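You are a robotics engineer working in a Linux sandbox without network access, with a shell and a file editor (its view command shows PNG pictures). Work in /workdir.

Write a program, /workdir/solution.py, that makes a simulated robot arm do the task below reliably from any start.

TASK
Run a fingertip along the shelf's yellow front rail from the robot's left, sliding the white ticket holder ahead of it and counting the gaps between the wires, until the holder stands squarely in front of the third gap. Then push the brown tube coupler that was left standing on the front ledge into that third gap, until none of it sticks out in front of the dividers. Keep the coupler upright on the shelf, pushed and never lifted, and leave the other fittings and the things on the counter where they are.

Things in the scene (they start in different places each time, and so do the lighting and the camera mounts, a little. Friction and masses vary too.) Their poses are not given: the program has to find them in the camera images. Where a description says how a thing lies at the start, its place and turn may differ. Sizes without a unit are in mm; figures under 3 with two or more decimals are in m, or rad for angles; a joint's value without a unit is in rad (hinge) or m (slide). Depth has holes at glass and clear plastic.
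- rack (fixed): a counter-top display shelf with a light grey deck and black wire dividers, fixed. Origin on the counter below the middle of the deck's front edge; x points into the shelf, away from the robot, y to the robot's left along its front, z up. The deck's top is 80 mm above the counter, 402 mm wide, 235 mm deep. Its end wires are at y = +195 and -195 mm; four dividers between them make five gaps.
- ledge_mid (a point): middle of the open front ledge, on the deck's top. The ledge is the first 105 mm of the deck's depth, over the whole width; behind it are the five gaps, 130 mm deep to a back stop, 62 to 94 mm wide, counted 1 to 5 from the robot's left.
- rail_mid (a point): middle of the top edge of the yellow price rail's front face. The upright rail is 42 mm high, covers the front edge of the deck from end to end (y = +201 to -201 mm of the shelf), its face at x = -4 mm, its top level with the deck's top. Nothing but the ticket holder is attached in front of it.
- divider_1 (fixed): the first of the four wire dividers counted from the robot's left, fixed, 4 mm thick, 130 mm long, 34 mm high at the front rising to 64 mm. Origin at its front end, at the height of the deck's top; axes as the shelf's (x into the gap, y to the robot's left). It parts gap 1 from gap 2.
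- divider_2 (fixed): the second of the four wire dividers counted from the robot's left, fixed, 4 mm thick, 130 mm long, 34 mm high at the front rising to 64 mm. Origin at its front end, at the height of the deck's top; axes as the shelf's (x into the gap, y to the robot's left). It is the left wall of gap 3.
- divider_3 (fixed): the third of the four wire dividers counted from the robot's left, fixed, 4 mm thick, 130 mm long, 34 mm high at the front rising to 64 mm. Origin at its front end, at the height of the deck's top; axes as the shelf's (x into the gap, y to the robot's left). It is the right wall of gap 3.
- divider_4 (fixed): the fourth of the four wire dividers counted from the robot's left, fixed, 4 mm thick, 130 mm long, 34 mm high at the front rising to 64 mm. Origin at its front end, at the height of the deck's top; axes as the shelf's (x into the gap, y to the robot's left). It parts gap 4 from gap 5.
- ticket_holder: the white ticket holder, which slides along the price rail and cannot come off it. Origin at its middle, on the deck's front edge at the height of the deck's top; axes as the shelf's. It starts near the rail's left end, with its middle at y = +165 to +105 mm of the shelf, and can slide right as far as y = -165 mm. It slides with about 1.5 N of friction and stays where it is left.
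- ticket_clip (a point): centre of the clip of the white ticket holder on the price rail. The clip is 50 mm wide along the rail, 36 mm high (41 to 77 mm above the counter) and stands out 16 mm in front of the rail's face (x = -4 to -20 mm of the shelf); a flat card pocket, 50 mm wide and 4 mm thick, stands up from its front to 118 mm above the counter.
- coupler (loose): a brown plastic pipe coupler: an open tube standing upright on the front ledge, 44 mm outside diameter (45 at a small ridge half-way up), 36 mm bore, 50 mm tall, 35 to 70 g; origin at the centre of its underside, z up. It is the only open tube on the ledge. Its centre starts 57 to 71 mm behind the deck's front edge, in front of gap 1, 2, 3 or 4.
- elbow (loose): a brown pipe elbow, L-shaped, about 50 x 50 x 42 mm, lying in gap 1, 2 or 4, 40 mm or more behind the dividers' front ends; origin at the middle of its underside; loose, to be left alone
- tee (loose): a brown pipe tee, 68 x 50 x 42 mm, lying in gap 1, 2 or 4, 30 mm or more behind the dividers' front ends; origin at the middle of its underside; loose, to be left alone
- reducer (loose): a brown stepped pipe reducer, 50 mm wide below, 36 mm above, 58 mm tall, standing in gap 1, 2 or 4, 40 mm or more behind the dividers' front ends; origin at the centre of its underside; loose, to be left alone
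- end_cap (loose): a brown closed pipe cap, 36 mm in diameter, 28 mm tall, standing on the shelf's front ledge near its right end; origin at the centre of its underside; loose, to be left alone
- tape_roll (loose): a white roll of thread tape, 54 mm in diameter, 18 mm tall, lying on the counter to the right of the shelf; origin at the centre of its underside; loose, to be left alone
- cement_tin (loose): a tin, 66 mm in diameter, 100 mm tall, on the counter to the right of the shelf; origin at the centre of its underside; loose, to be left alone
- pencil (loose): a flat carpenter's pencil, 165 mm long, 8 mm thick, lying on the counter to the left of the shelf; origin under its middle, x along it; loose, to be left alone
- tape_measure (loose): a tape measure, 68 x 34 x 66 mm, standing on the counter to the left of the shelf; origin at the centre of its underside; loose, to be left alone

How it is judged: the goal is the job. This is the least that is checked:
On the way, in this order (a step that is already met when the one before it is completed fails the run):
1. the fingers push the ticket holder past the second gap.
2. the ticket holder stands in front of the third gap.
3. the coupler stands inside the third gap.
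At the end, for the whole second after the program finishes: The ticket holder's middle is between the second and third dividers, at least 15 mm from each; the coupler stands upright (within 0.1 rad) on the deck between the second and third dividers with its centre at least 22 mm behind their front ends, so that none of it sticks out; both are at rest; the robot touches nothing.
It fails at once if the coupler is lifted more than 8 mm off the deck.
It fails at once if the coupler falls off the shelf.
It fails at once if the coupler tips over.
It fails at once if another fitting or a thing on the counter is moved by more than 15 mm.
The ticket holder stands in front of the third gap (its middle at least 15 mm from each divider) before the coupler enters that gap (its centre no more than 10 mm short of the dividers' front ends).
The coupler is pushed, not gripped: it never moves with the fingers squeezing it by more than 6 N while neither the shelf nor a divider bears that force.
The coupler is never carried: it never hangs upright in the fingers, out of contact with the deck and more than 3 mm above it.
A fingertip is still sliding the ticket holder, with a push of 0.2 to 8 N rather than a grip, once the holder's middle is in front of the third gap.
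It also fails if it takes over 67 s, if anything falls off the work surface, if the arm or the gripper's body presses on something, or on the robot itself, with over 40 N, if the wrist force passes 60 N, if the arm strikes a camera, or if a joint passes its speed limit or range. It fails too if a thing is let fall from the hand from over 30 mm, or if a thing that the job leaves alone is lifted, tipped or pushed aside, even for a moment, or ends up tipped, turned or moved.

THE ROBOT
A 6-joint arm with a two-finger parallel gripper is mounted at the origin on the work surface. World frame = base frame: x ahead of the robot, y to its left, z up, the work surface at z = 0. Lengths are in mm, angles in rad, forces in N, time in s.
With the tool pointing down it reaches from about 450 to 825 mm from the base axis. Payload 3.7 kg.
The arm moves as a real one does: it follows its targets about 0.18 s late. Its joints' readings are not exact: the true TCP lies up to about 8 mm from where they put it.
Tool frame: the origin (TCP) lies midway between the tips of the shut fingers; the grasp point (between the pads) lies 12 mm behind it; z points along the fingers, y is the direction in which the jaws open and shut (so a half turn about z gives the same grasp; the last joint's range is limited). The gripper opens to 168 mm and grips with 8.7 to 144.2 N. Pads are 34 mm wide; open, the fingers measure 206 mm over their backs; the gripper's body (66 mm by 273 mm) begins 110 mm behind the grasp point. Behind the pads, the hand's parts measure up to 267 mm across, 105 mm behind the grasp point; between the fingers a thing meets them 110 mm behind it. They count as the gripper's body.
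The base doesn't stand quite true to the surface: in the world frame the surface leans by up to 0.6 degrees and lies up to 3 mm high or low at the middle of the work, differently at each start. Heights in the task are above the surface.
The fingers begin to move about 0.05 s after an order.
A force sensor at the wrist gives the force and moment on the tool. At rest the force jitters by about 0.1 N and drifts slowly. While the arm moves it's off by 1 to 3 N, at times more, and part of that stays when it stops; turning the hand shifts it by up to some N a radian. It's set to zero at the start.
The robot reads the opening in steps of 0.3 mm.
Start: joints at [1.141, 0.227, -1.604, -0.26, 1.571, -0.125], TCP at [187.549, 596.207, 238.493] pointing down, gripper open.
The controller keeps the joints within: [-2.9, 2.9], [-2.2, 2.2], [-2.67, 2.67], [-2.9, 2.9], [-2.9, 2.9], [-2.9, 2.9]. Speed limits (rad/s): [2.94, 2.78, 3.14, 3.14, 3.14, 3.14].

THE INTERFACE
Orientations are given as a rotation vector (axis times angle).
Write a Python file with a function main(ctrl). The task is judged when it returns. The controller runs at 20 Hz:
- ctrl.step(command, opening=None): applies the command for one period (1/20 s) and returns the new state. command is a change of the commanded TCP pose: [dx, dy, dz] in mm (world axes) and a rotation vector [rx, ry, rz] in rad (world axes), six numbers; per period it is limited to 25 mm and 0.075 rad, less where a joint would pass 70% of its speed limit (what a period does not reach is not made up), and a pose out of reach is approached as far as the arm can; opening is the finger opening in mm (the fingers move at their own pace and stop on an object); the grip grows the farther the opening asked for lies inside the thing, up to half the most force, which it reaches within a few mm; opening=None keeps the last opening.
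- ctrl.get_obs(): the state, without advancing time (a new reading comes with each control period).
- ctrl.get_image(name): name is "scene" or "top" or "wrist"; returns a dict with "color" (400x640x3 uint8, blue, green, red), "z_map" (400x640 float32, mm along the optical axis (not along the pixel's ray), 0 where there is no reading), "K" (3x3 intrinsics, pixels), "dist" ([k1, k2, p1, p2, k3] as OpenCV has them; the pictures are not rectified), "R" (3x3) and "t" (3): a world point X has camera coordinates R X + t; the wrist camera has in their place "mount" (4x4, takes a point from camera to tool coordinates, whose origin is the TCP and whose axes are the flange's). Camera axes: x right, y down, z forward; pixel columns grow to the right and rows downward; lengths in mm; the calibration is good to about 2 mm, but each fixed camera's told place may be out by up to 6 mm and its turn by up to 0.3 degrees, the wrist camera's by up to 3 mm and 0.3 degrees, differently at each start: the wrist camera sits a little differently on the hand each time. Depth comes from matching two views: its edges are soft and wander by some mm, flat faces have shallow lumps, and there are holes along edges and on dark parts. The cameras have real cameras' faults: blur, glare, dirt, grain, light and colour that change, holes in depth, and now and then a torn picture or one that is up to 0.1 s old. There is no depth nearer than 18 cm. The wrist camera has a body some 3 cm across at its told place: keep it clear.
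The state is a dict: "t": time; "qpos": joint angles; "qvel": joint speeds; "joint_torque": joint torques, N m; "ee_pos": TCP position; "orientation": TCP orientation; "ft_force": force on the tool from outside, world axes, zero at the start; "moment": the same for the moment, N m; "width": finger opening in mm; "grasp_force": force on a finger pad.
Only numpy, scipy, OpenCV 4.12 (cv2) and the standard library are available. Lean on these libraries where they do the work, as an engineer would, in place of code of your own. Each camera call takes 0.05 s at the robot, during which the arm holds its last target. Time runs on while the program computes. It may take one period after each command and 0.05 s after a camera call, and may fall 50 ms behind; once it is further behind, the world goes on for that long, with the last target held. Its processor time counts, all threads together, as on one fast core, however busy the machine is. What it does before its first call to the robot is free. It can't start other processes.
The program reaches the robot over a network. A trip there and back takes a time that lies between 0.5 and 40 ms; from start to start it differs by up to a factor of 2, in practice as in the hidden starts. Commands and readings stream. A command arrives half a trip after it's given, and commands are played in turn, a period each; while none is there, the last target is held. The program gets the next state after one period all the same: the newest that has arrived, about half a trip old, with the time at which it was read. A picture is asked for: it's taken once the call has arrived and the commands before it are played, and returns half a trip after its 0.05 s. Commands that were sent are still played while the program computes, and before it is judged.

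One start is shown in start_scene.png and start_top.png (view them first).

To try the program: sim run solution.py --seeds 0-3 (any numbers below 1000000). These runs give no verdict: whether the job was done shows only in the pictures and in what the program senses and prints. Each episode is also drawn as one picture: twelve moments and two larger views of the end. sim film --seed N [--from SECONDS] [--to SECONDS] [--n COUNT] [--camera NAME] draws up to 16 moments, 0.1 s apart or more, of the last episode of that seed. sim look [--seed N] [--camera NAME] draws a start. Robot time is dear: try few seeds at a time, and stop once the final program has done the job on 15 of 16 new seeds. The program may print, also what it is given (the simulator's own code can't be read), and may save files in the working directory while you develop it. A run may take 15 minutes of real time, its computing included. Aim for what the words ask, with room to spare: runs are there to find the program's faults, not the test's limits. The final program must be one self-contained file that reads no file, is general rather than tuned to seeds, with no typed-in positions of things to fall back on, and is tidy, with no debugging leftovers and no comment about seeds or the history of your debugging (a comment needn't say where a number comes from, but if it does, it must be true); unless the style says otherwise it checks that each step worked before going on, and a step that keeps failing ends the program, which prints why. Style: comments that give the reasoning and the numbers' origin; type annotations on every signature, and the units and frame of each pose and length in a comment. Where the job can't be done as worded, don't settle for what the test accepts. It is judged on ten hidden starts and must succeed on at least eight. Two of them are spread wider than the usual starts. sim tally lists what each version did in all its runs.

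View /workdir/start_scene.png

View /workdir/start_top.png

```bash
cd /workdir; ls -la; sim --help; sim run --help; sim look --help; sim film --help; python3 -V; nproc
```

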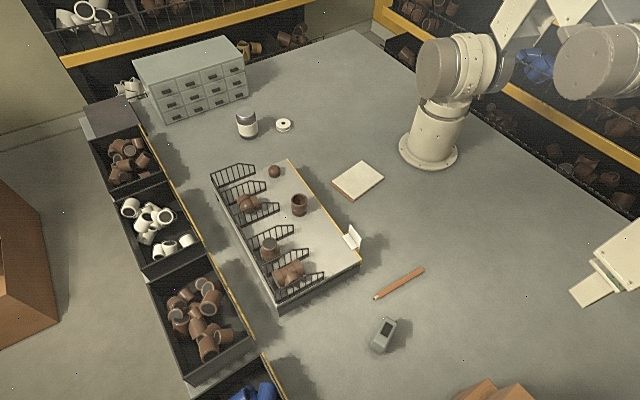

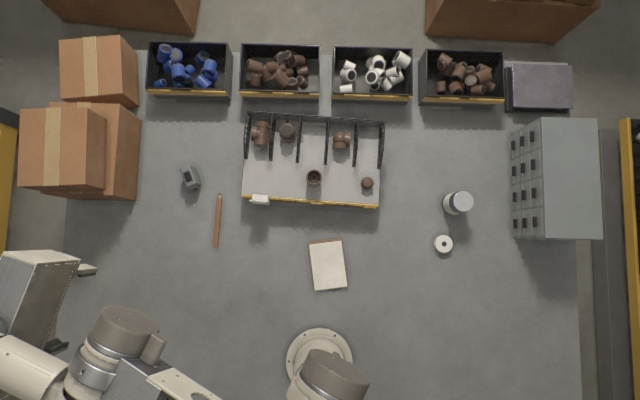

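```text
total 744
drwxr-xr-x  3 agent agent   4096 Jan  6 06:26 .
drwxr-xr-x 23 root  root    4096 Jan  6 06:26 ..
drwxr-xr-x  2 agent agent   4096 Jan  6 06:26 pics
-rw-r--r--  1 agent agent 442299 Jan  1  1970 start_scene.png
-rw-r--r--  1 agent agent 303435 Jan  1  1970 start_top.png
usage: sim [-h] {run,look,film,tally} ...

positional arguments:
  {run,look,film,tally}

options:
  -h, --help            show this help message and exit
usage: sim run [-h] [--seeds SEEDS] [--film] program

positional arguments:
  program

options:
  -h, --help     show this help message and exit
  --seeds SEEDS
  --film
usage: sim look [-h] [--seed SEED] [--camera CAMERA]

options:
  -h, --help       show this help message and exit
  --seed SEED
  --camera CAMERA
usage: sim film [-h] [--seed SEED] [--from START] [--to STOP] [--n N]
                [--camera CAMERA]

options:
  -h, --help       show this help message and exit
  --seed SEED
  --from START
  --to STOP
  --n N
  --camera CAMERA
Python 3.13.15
4
```

```bash
cd /workdir; mkdir -p data; cat > probe.py <<'E'
import numpy as np, pickle, time
def main(ctrl):
    o=ctrl.get_obs(); print(o)
    d={'obs':o}
    for n in ('top','scene','wrist'):
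        d[n]=ctrl.get_image(n)
        print(n,{k:v for k,v in d[n].items() if k not in('color','z_map')})
    pickle.dump(d,open('data/p%d.pkl'%int(time.time()*10),'wb'))
E
sim run probe.py --seeds 0; ls data pics; sim look --seed 1 --camera top;  sim look --seed 2 --camera wrist
```

```text
seed 0: ran (1.47 s)
  peaks (forces smoothed over 0.04 s; joint_speed as a share of its limit): {'wrist_N': 0.03, 'joint_speed': 0.0}
  printed:
    {'t': 0.0, 'qpos': array([ 1.14089926,  0.22723115, -1.60423176, -0.25952331,  1.57080464,
           -0.12510399]), 'qvel': array([ 8.55760460e-04, -5.35140081e-04, -1.23367195e-03, -2.97469574e-05,
           -1.23752185e-03,  1.49726705e-04]), 'joint_torque': array([-5.65423100e-02, -4.48415991e+01,  3.70686796e+01, -8.80902701e+00,
           -3.36851449e-02,  2.78486974e-03]), 'ee_pos': array([187.46202765, 596.01914431, 237.97457177]), 'orientation': array([ 2.53248354e+00,  1.85813923e+00, -1.57523655e-03]), 'ft_force': array([0., 0., 0.]), 'moment': array([-2.76109733e-05, -3.88495216e-04,  2.35004796e-04]), 'grasp_force': 0.0, 'width': 167.929}
    top {'K': array([[393.61,   0.  , 317.26],
           [  0.  , 393.09, 201.02],
           [  0.  ,   0.  ,   1.  ]]), 'dist': array([-0.04968,  0.05976, -0.0006 ,  0.00123, -0.02101]), 'R': array([[-0.00733142, -0.99996658, -0.00361682],
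           [-0.99190592,  0.00773073, -0.12673944],
           [ 0.12676317,  0.00265837, -0.99192945]]), 't': array([  13.88736806,  507.66594588, 1155.29200533])}
    scene {'K': array([[344.5       ,   0.        , 315.58333333],
           [  0.        , 344.5       , 206.16666667],
           [  0.        ,   0.        ,   1.        ]]), 'dist': array([0.05, 0.  , 0.  , 0.  , 0.  ]), 'R': array([[-0.85493519,  0.51862207,  0.010815  ],
           [ 0.41336827,  0.69372641, -0.58980534],
           [-0.31338871, -0.49977476, -0.80747303]]), 't': array([ 401.70370914, -177.71103081, 1217.95525907])}
    wrist {'K': array([[359.42222222,   0.        , 319.5       ],
           [  0.        , 361.55555556, 199.5       ],
           [  0.        ,   0.        ,   1.        ]]), 'dist': array([-0.06587,  0.06   ,  0.     ,  0.     ,  0.     ]), 'mount': array([[-9.82740909e-04, -9.69668152e-01, -2.44423216e-01,
             8.18380440e+01],
           [ 9.99999166e-01, -1.15786528e-03,  5.72797446e-04,
             1.59575252e+01],
           [-8.38432595e-04, -2.44422449e-01,  9.69668481e-01,
            -2.19468955e+02],
           [ 0.00000000e+00,  0.00000000e+00,  0.00000000e+00,
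             1.00000000e+00]])}
1 run
data:
p17992168233.pkl

pics:
picture: /workdir/pics/look_1.png
picture: /workdir/pics/look_2.png
```

View /workdir/pics/look_1.png

View /workdir/pics/look_2.png

```bash
cd /workdir; cat > v.py <<'E'
import pickle,glob,cv2,numpy as np
d=pickle.load(open(glob.glob('data/p*.pkl')[0],'rb'))
def cloud(im,R,t):
    u,v=np.meshgrid(np.arange(640.),np.arange(400.))
    n=cv2.undistortPoints(np.stack([u,v],-1).reshape(-1,1,2),im['K'],im['dist']).reshape(400,640,2)
    P=np.dstack([n,np.ones((400,640))])*im['z_map'][...,None]
    return (P-t)@R
im=d['top'];P=cloud(im,im['R'],im['t'])
h=cv2.applyColorMap(np.clip((P[...,2]+10)*255/160,0,255).astype('u1'),cv2.COLORMAP_JET);h[im['z_map']==0]=0
f=lambda a:cv2.resize(a[90:240,210:420],None,fx=4,fy=4,interpolation=cv2.INTER_CUBIC)
cv2.imwrite('pics/a.png',np.hstack([f(im['color']),f(h)]))
print(P[195,250],P[200,370],P[120,250])
E
python3 v.py; python3 -c "import matplotlib"
```

View /workdir/pics/a.png

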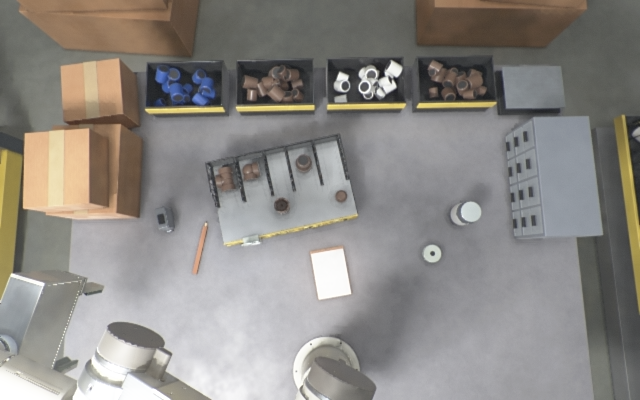

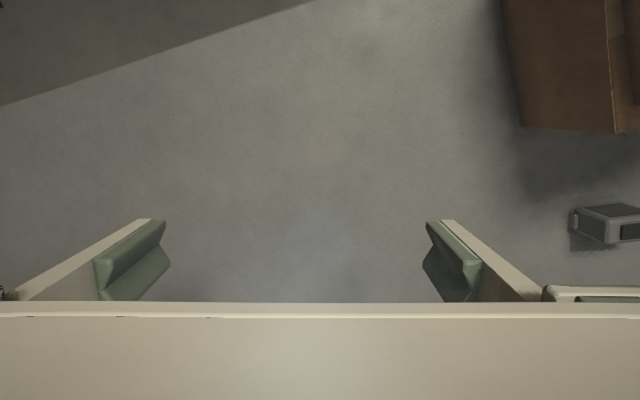

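```text
[532.29204126 219.31059171   0.8823055 ] [ 503.87055133 -143.25802198   76.69805012] [775.95886254 223.87170365  -2.78773789]
Traceback (most recent call last):
  File "<string>", line 1, in <module>
    import matplotlib
ModuleNotFoundError: No module named 'matplotlib'
```

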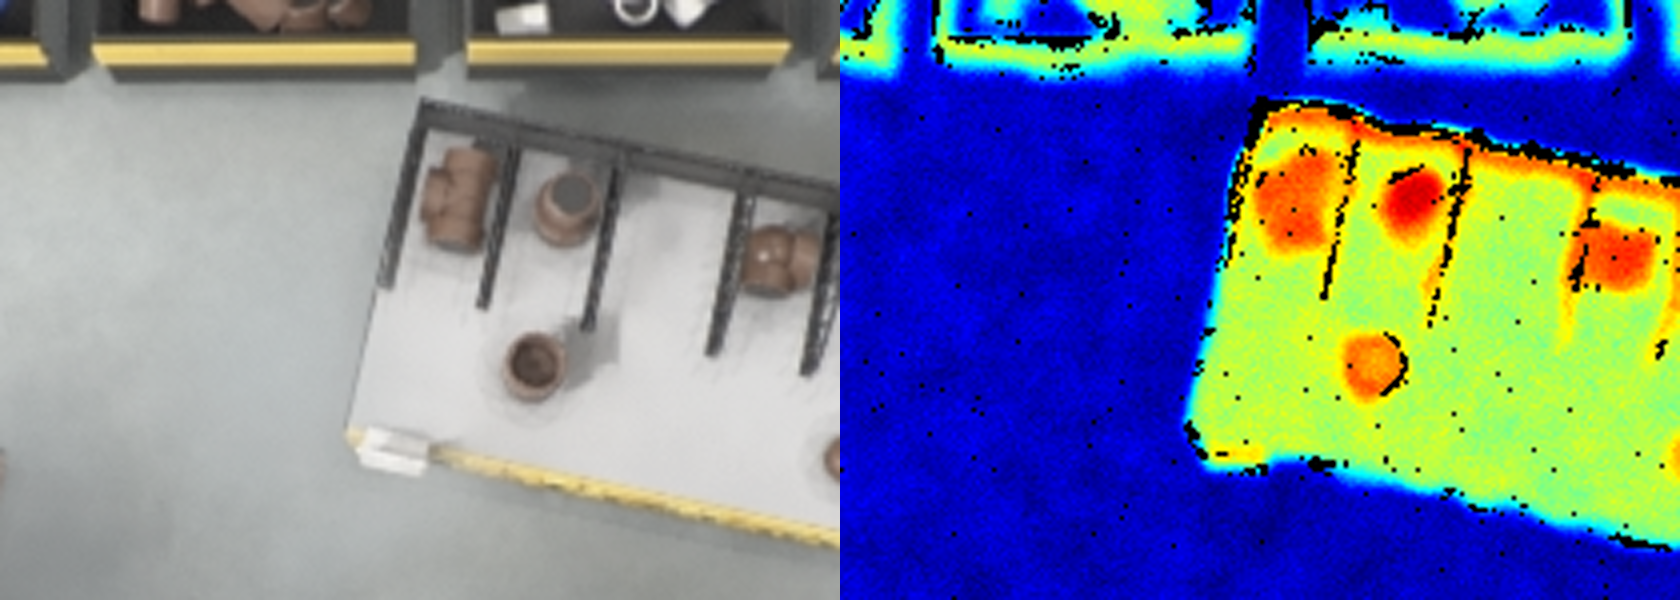

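```bash
cd /workdir; for s in $(seq 3 26); do sim look --seed $s --camera top >/dev/null; done; python3 - <<'E'
import cv2,numpy as np
ims=[cv2.resize(cv2.imread(f'pics/look_{s}.png')[80:280,190:450],None,fx=1.5,fy=1.5,interpolation=cv2.INTER_CUBIC) for s in range(3,27)]
for i,m in enumerate(ims): cv2.putText(m,str(i+3),(5,290),0,.7,(0,0,255),2)
cv2.imwrite('pics/a.png',np.vstack([np.hstack(ims[i:i+4]) for i in range(0,24,4)]))
E
```

View /workdir/pics/a.png

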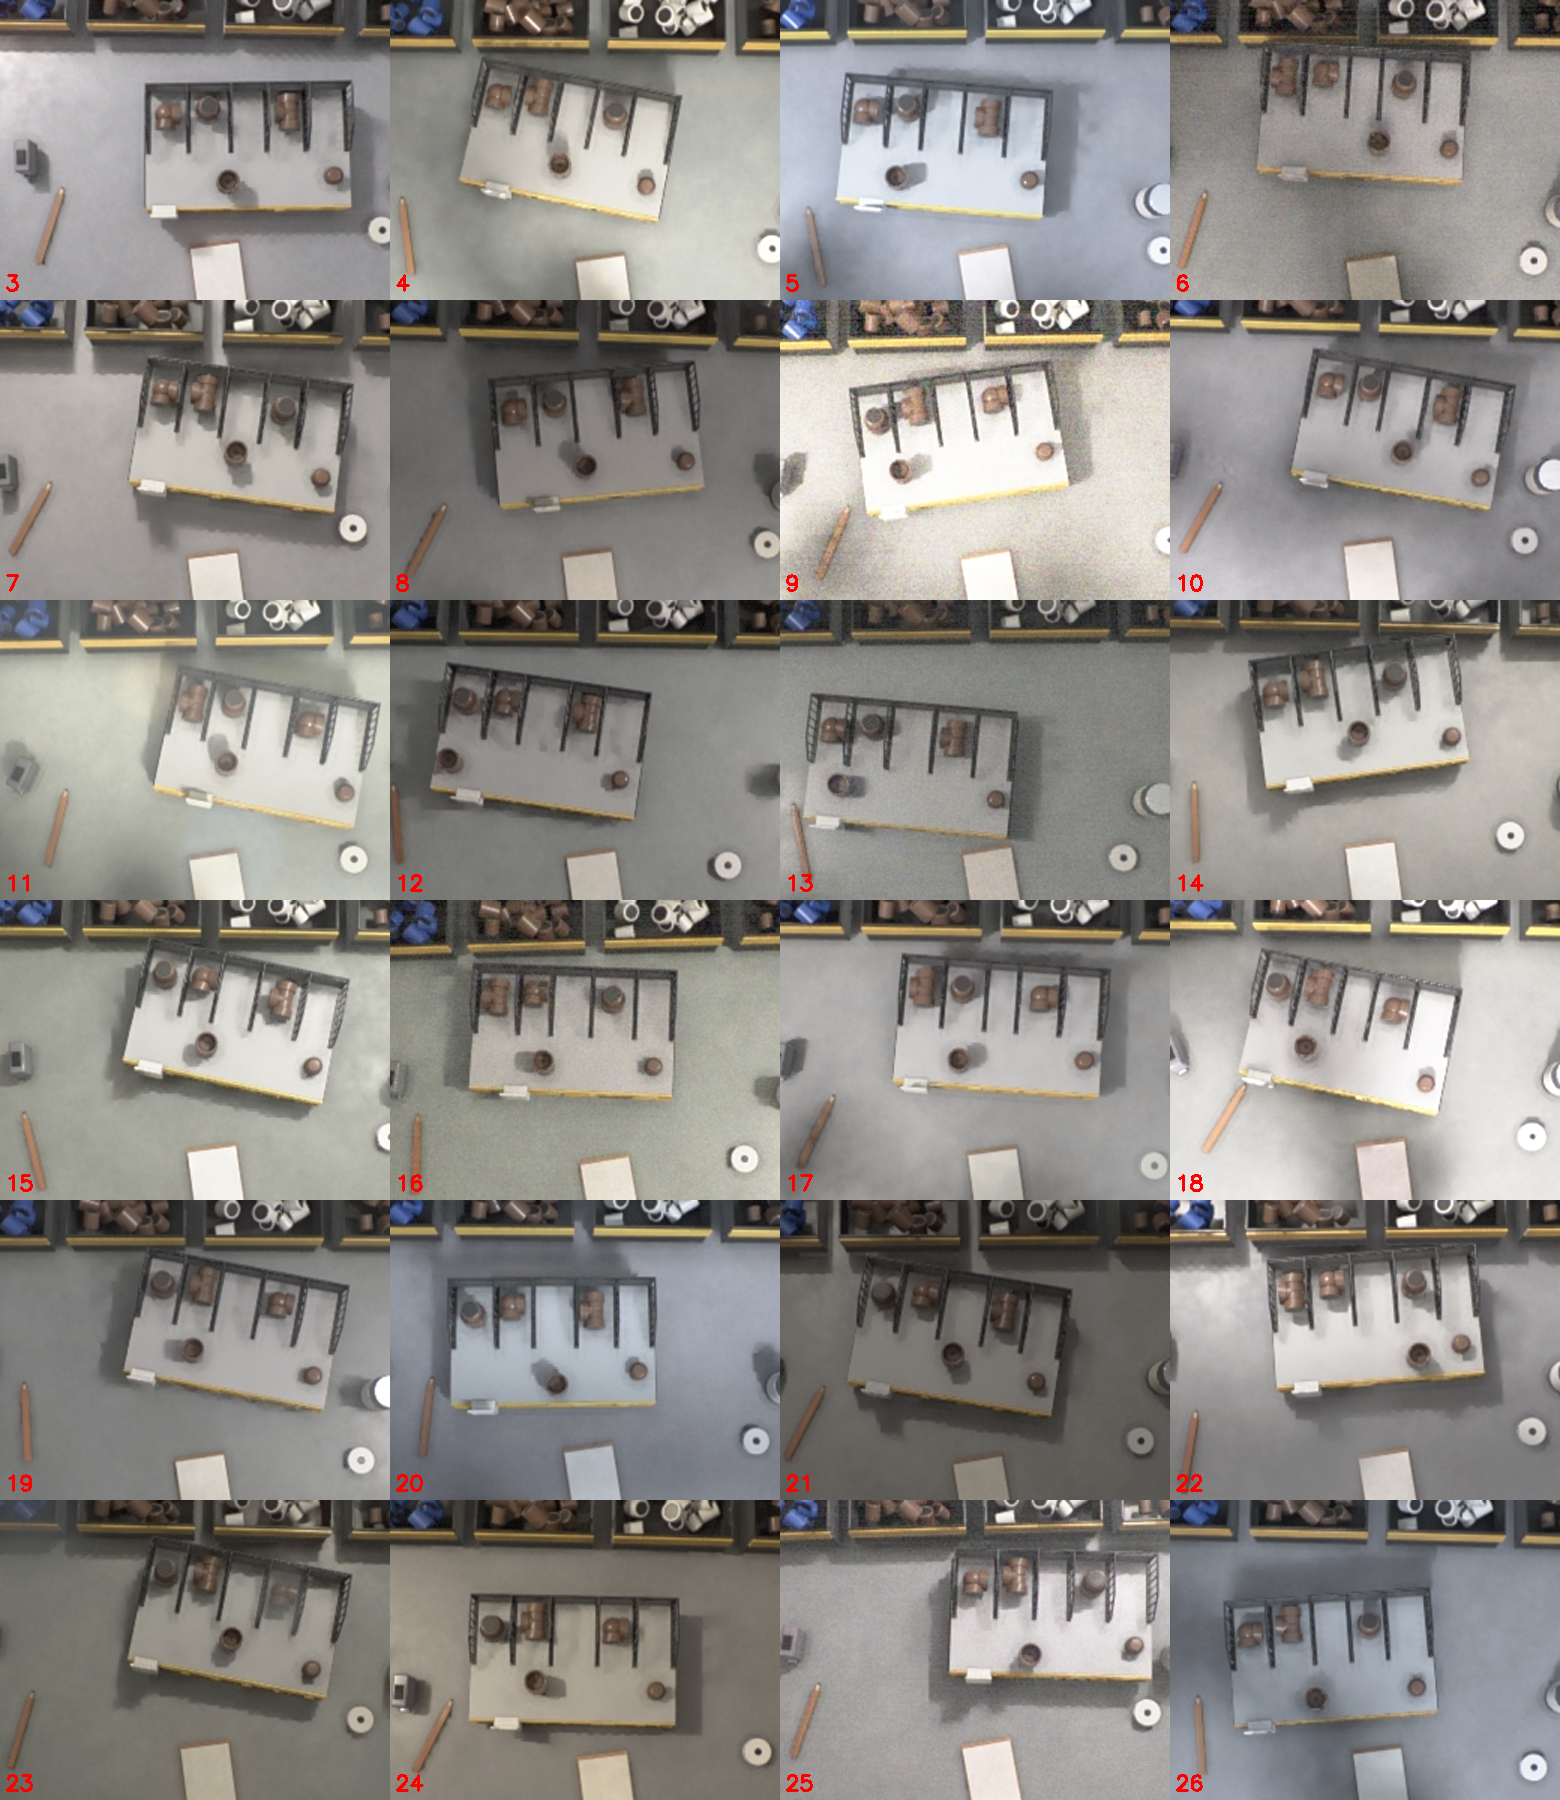

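```bash
cd /workdir; cat > probe.py <<'E'
import numpy as np, pickle, time, cv2
from scipy.spatial.transform import Rotation as Rot
def cloud(im,R,t):
    u,v=np.meshgrid(np.arange(640.),np.arange(400.))
    n=cv2.undistortPoints(np.stack([u,v],-1).reshape(-1,1,2),im['K'],im['dist']).reshape(400,640,2)
    return (np.dstack([n,np.ones((400,640))])*im['z_map'][...,None]-t)@R
def coarse(im):
    P=cloud(im,im['R'],im['t'])
    m=((abs(P[...,2]-80)<14)&(im['z_map']>0)&(P[...,0]>300)&(P[...,0]<900)&(abs(P[...,1])<450)).astype('u1')
    m=cv2.morphologyEx(m,cv2.MORPH_CLOSE,np.ones((3,3)));m=cv2.morphologyEx(m,cv2.MORPH_OPEN,np.ones((7,7)))
    n,l,s,c=cv2.connectedComponentsWithStats(m);k=1+s[1:,4].argmax()
    Q=P[(l==k)&(abs(P[...,2]-80)<14)][:,:2]
    best=None
    for a in np.arange(-.6,.6,.005):
        x=Q@[np.cos(a),np.sin(a)];y=Q@[-np.sin(a),np.cos(a)]
        x0,x1=np.percentile(x,[.5,99.5]);y0,y1=np.percentile(y,[.5,99.5])
        sc=(x.mean()-x0)
        sc=(x1-x0)*(y1-y0)
        if best is None or sc<best[0]:best=(sc,a,x0,(y0+y1)/2,y1-y0)
    _,a,x0,y0,w=best
    print('coarse',a,x0,y0,w)
    return np.array([x0*np.cos(a)-y0*np.sin(a),x0*np.sin(a)+y0*np.cos(a),0]),a
def main(ctrl):
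    D={'log':[],'ims':[]}
    D['top']=ctrl.get_image('top'); o,a=coarse(D['top']); print(o)
    S=Rot.from_euler('z',a)
    def step(c,op=None):
        ob=ctrl.step(c,op);D['log'].append(ob);return ob
    def go(p,yaw,op=0,v=250,world=False):
        p=np.array(p,float) if world else o+S.apply(p);R=Rot.from_euler('z',a+yaw)*Rot.from_euler('x',np.pi)
        ob=ctrl.get_obs();dp=p-ob['ee_pos'];dr=(R*Rot.from_rotvec(ob['orientation']).inv()).as_rotvec()
        n=int(max(np.linalg.norm(dp)/v,np.linalg.norm(dr)/.9)*20*1.5)+2
        s=np.diff((1-np.cos(np.linspace(0,np.pi,n+1)))/2)
        for k in s: step(np.r_[dp,dr]*k,op)
        for k in range(10): ob=step(np.zeros(6))
        print('go',p.round(1),(ob['ee_pos']-p).round(1),ob['qpos'].round(2),ob['ft_force'].round(1),round(ob['t'],1))
    def snap(name,cam='wrist'):
        im=ctrl.get_image(cam);im['obs']=ctrl.get_obs();im['name']=name;D['ims'].append(im)
    go([60,200,270],0)
    go([-30,0,270],0);snap('survey');snap('survey');snap('sc','scene')
    go([-30,0,170],0);snap('low')
    go([-30,140,150],0);snap('holder');snap('sc','scene')
    go([60,140,160],-np.pi/2,14);snap('side');snap('sc','scene')
    go([20,0,160],0,14);snap('front')
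    if FIRST:
        go([470,0,170],-a,world=True)
        for x in (440,410,380,350): go([x,0,170],-a,world=True)
        go([380,0,60],-a,world=True);snap('sc','scene');snap('sc','top')
    D['o']=o;D['a']=a
    pickle.dump(D,open('data/q%d.pkl'%int(time.time()*10),'wb'))
FIRST=True
E
sim run probe.py --seeds 22; ls data pics | head -20
```

```text
seed 22: ran (22.03 s, 0.28 s of it while the program computed)
  peaks (forces smoothed over 0.04 s; joint_speed as a share of its limit): {'wrist_N': 2.35, 'joint_speed': 0.42}
  printed:
    coarse 0.10500000000000065 492.4786720910595 -62.96793008352634 401.2925498570592
    [496.36586719 -11.00584283   0.        ]
    go [535.1 194.2 270. ] [-0.1  0.5  0.6] [ 0.21  0.04 -1.72 -0.19  1.57  0.11] [0.3 0.2 0.1] 4.0
    go [466.5 -14.2 270. ] [ 0.2  0.3 -0.4] [-0.2  -0.28 -2.   -0.15  1.57 -0.3 ] [ 0.1 -0.   0.1] 5.8
    go [466.5 -14.2 170. ] [ 0.3 -0.3  1. ] [-0.2  -0.17 -2.24 -0.5   1.57 -0.3 ] [-0.1  0.4  0.1] 7.2
    go [451.9 125.1 150. ] [-0.1 -0.6 -0.7] [ 0.1  -0.12 -2.27 -0.58  1.57 -0.  ] [-0.4  0.1 -0.2] 8.7
    go [541.4 134.5 160. ] [-0.1  0.4  0.1] [ 0.1   0.13 -1.98 -0.54  1.57  1.57] [ 0.1 -0.4 -0.1] 12.0
    go [516.3  -8.9 160. ] [-0.   0.1 -0.1] [-0.17  0.01 -2.11 -0.55  1.57 -0.27] [-0.3 -0.   0.2] 15.3
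    go [470.   0. 170.] [-0.1 -0.3 -1.1] [-0.17 -0.15 -2.23 -0.5   1.57 -0.17] [ 0.1 -0.  -0.2] 16.2
    go [440.   0. 170.] [0.1 0.4 0.4] [-0.18 -0.26 -2.31 -0.48  1.57 -0.18] [-0.3  0.2 -0.1] 17.0
    go [410.   0. 170.] [-0.   0.1 -0. ] [-0.19 -0.38 -2.38 -0.44  1.57 -0.19] [ 0.  -0.1  0. ] 17.7
    go [380.   0. 170.] [-0.1 -0.  -0.1] [-0.21 -0.5  -2.45 -0.37  1.57 -0.21] [0.1 0.2 0.1] 18.5
    go [350.   0. 170.] [-0.1 -0.1 -0.1] [-0.22 -0.64 -2.51 -0.29  1.57 -0.22] [-0.4  0.3  0. ] 19.2
    go [380.   0.  60.] [ 1.1 -0.5  2.3] [-0.21 -0.14 -2.67 -0.97  1.57 -0.21] [-0.1  0.2  0.6] 20.5
seed 22 drawn, picture: /workdir/pics/film_2_22.png
1 run
data:
p17992168233.pkl
q17992169935.pkl

pics:
a.png
film_2_22.png
look_1.png
look_10.png
look_11.png
look_12.png
look_13.png
look_14.png
look_15.png
look_16.png
look_17.png
look_18.png
look_19.png
look_2.png
look_20.png
```

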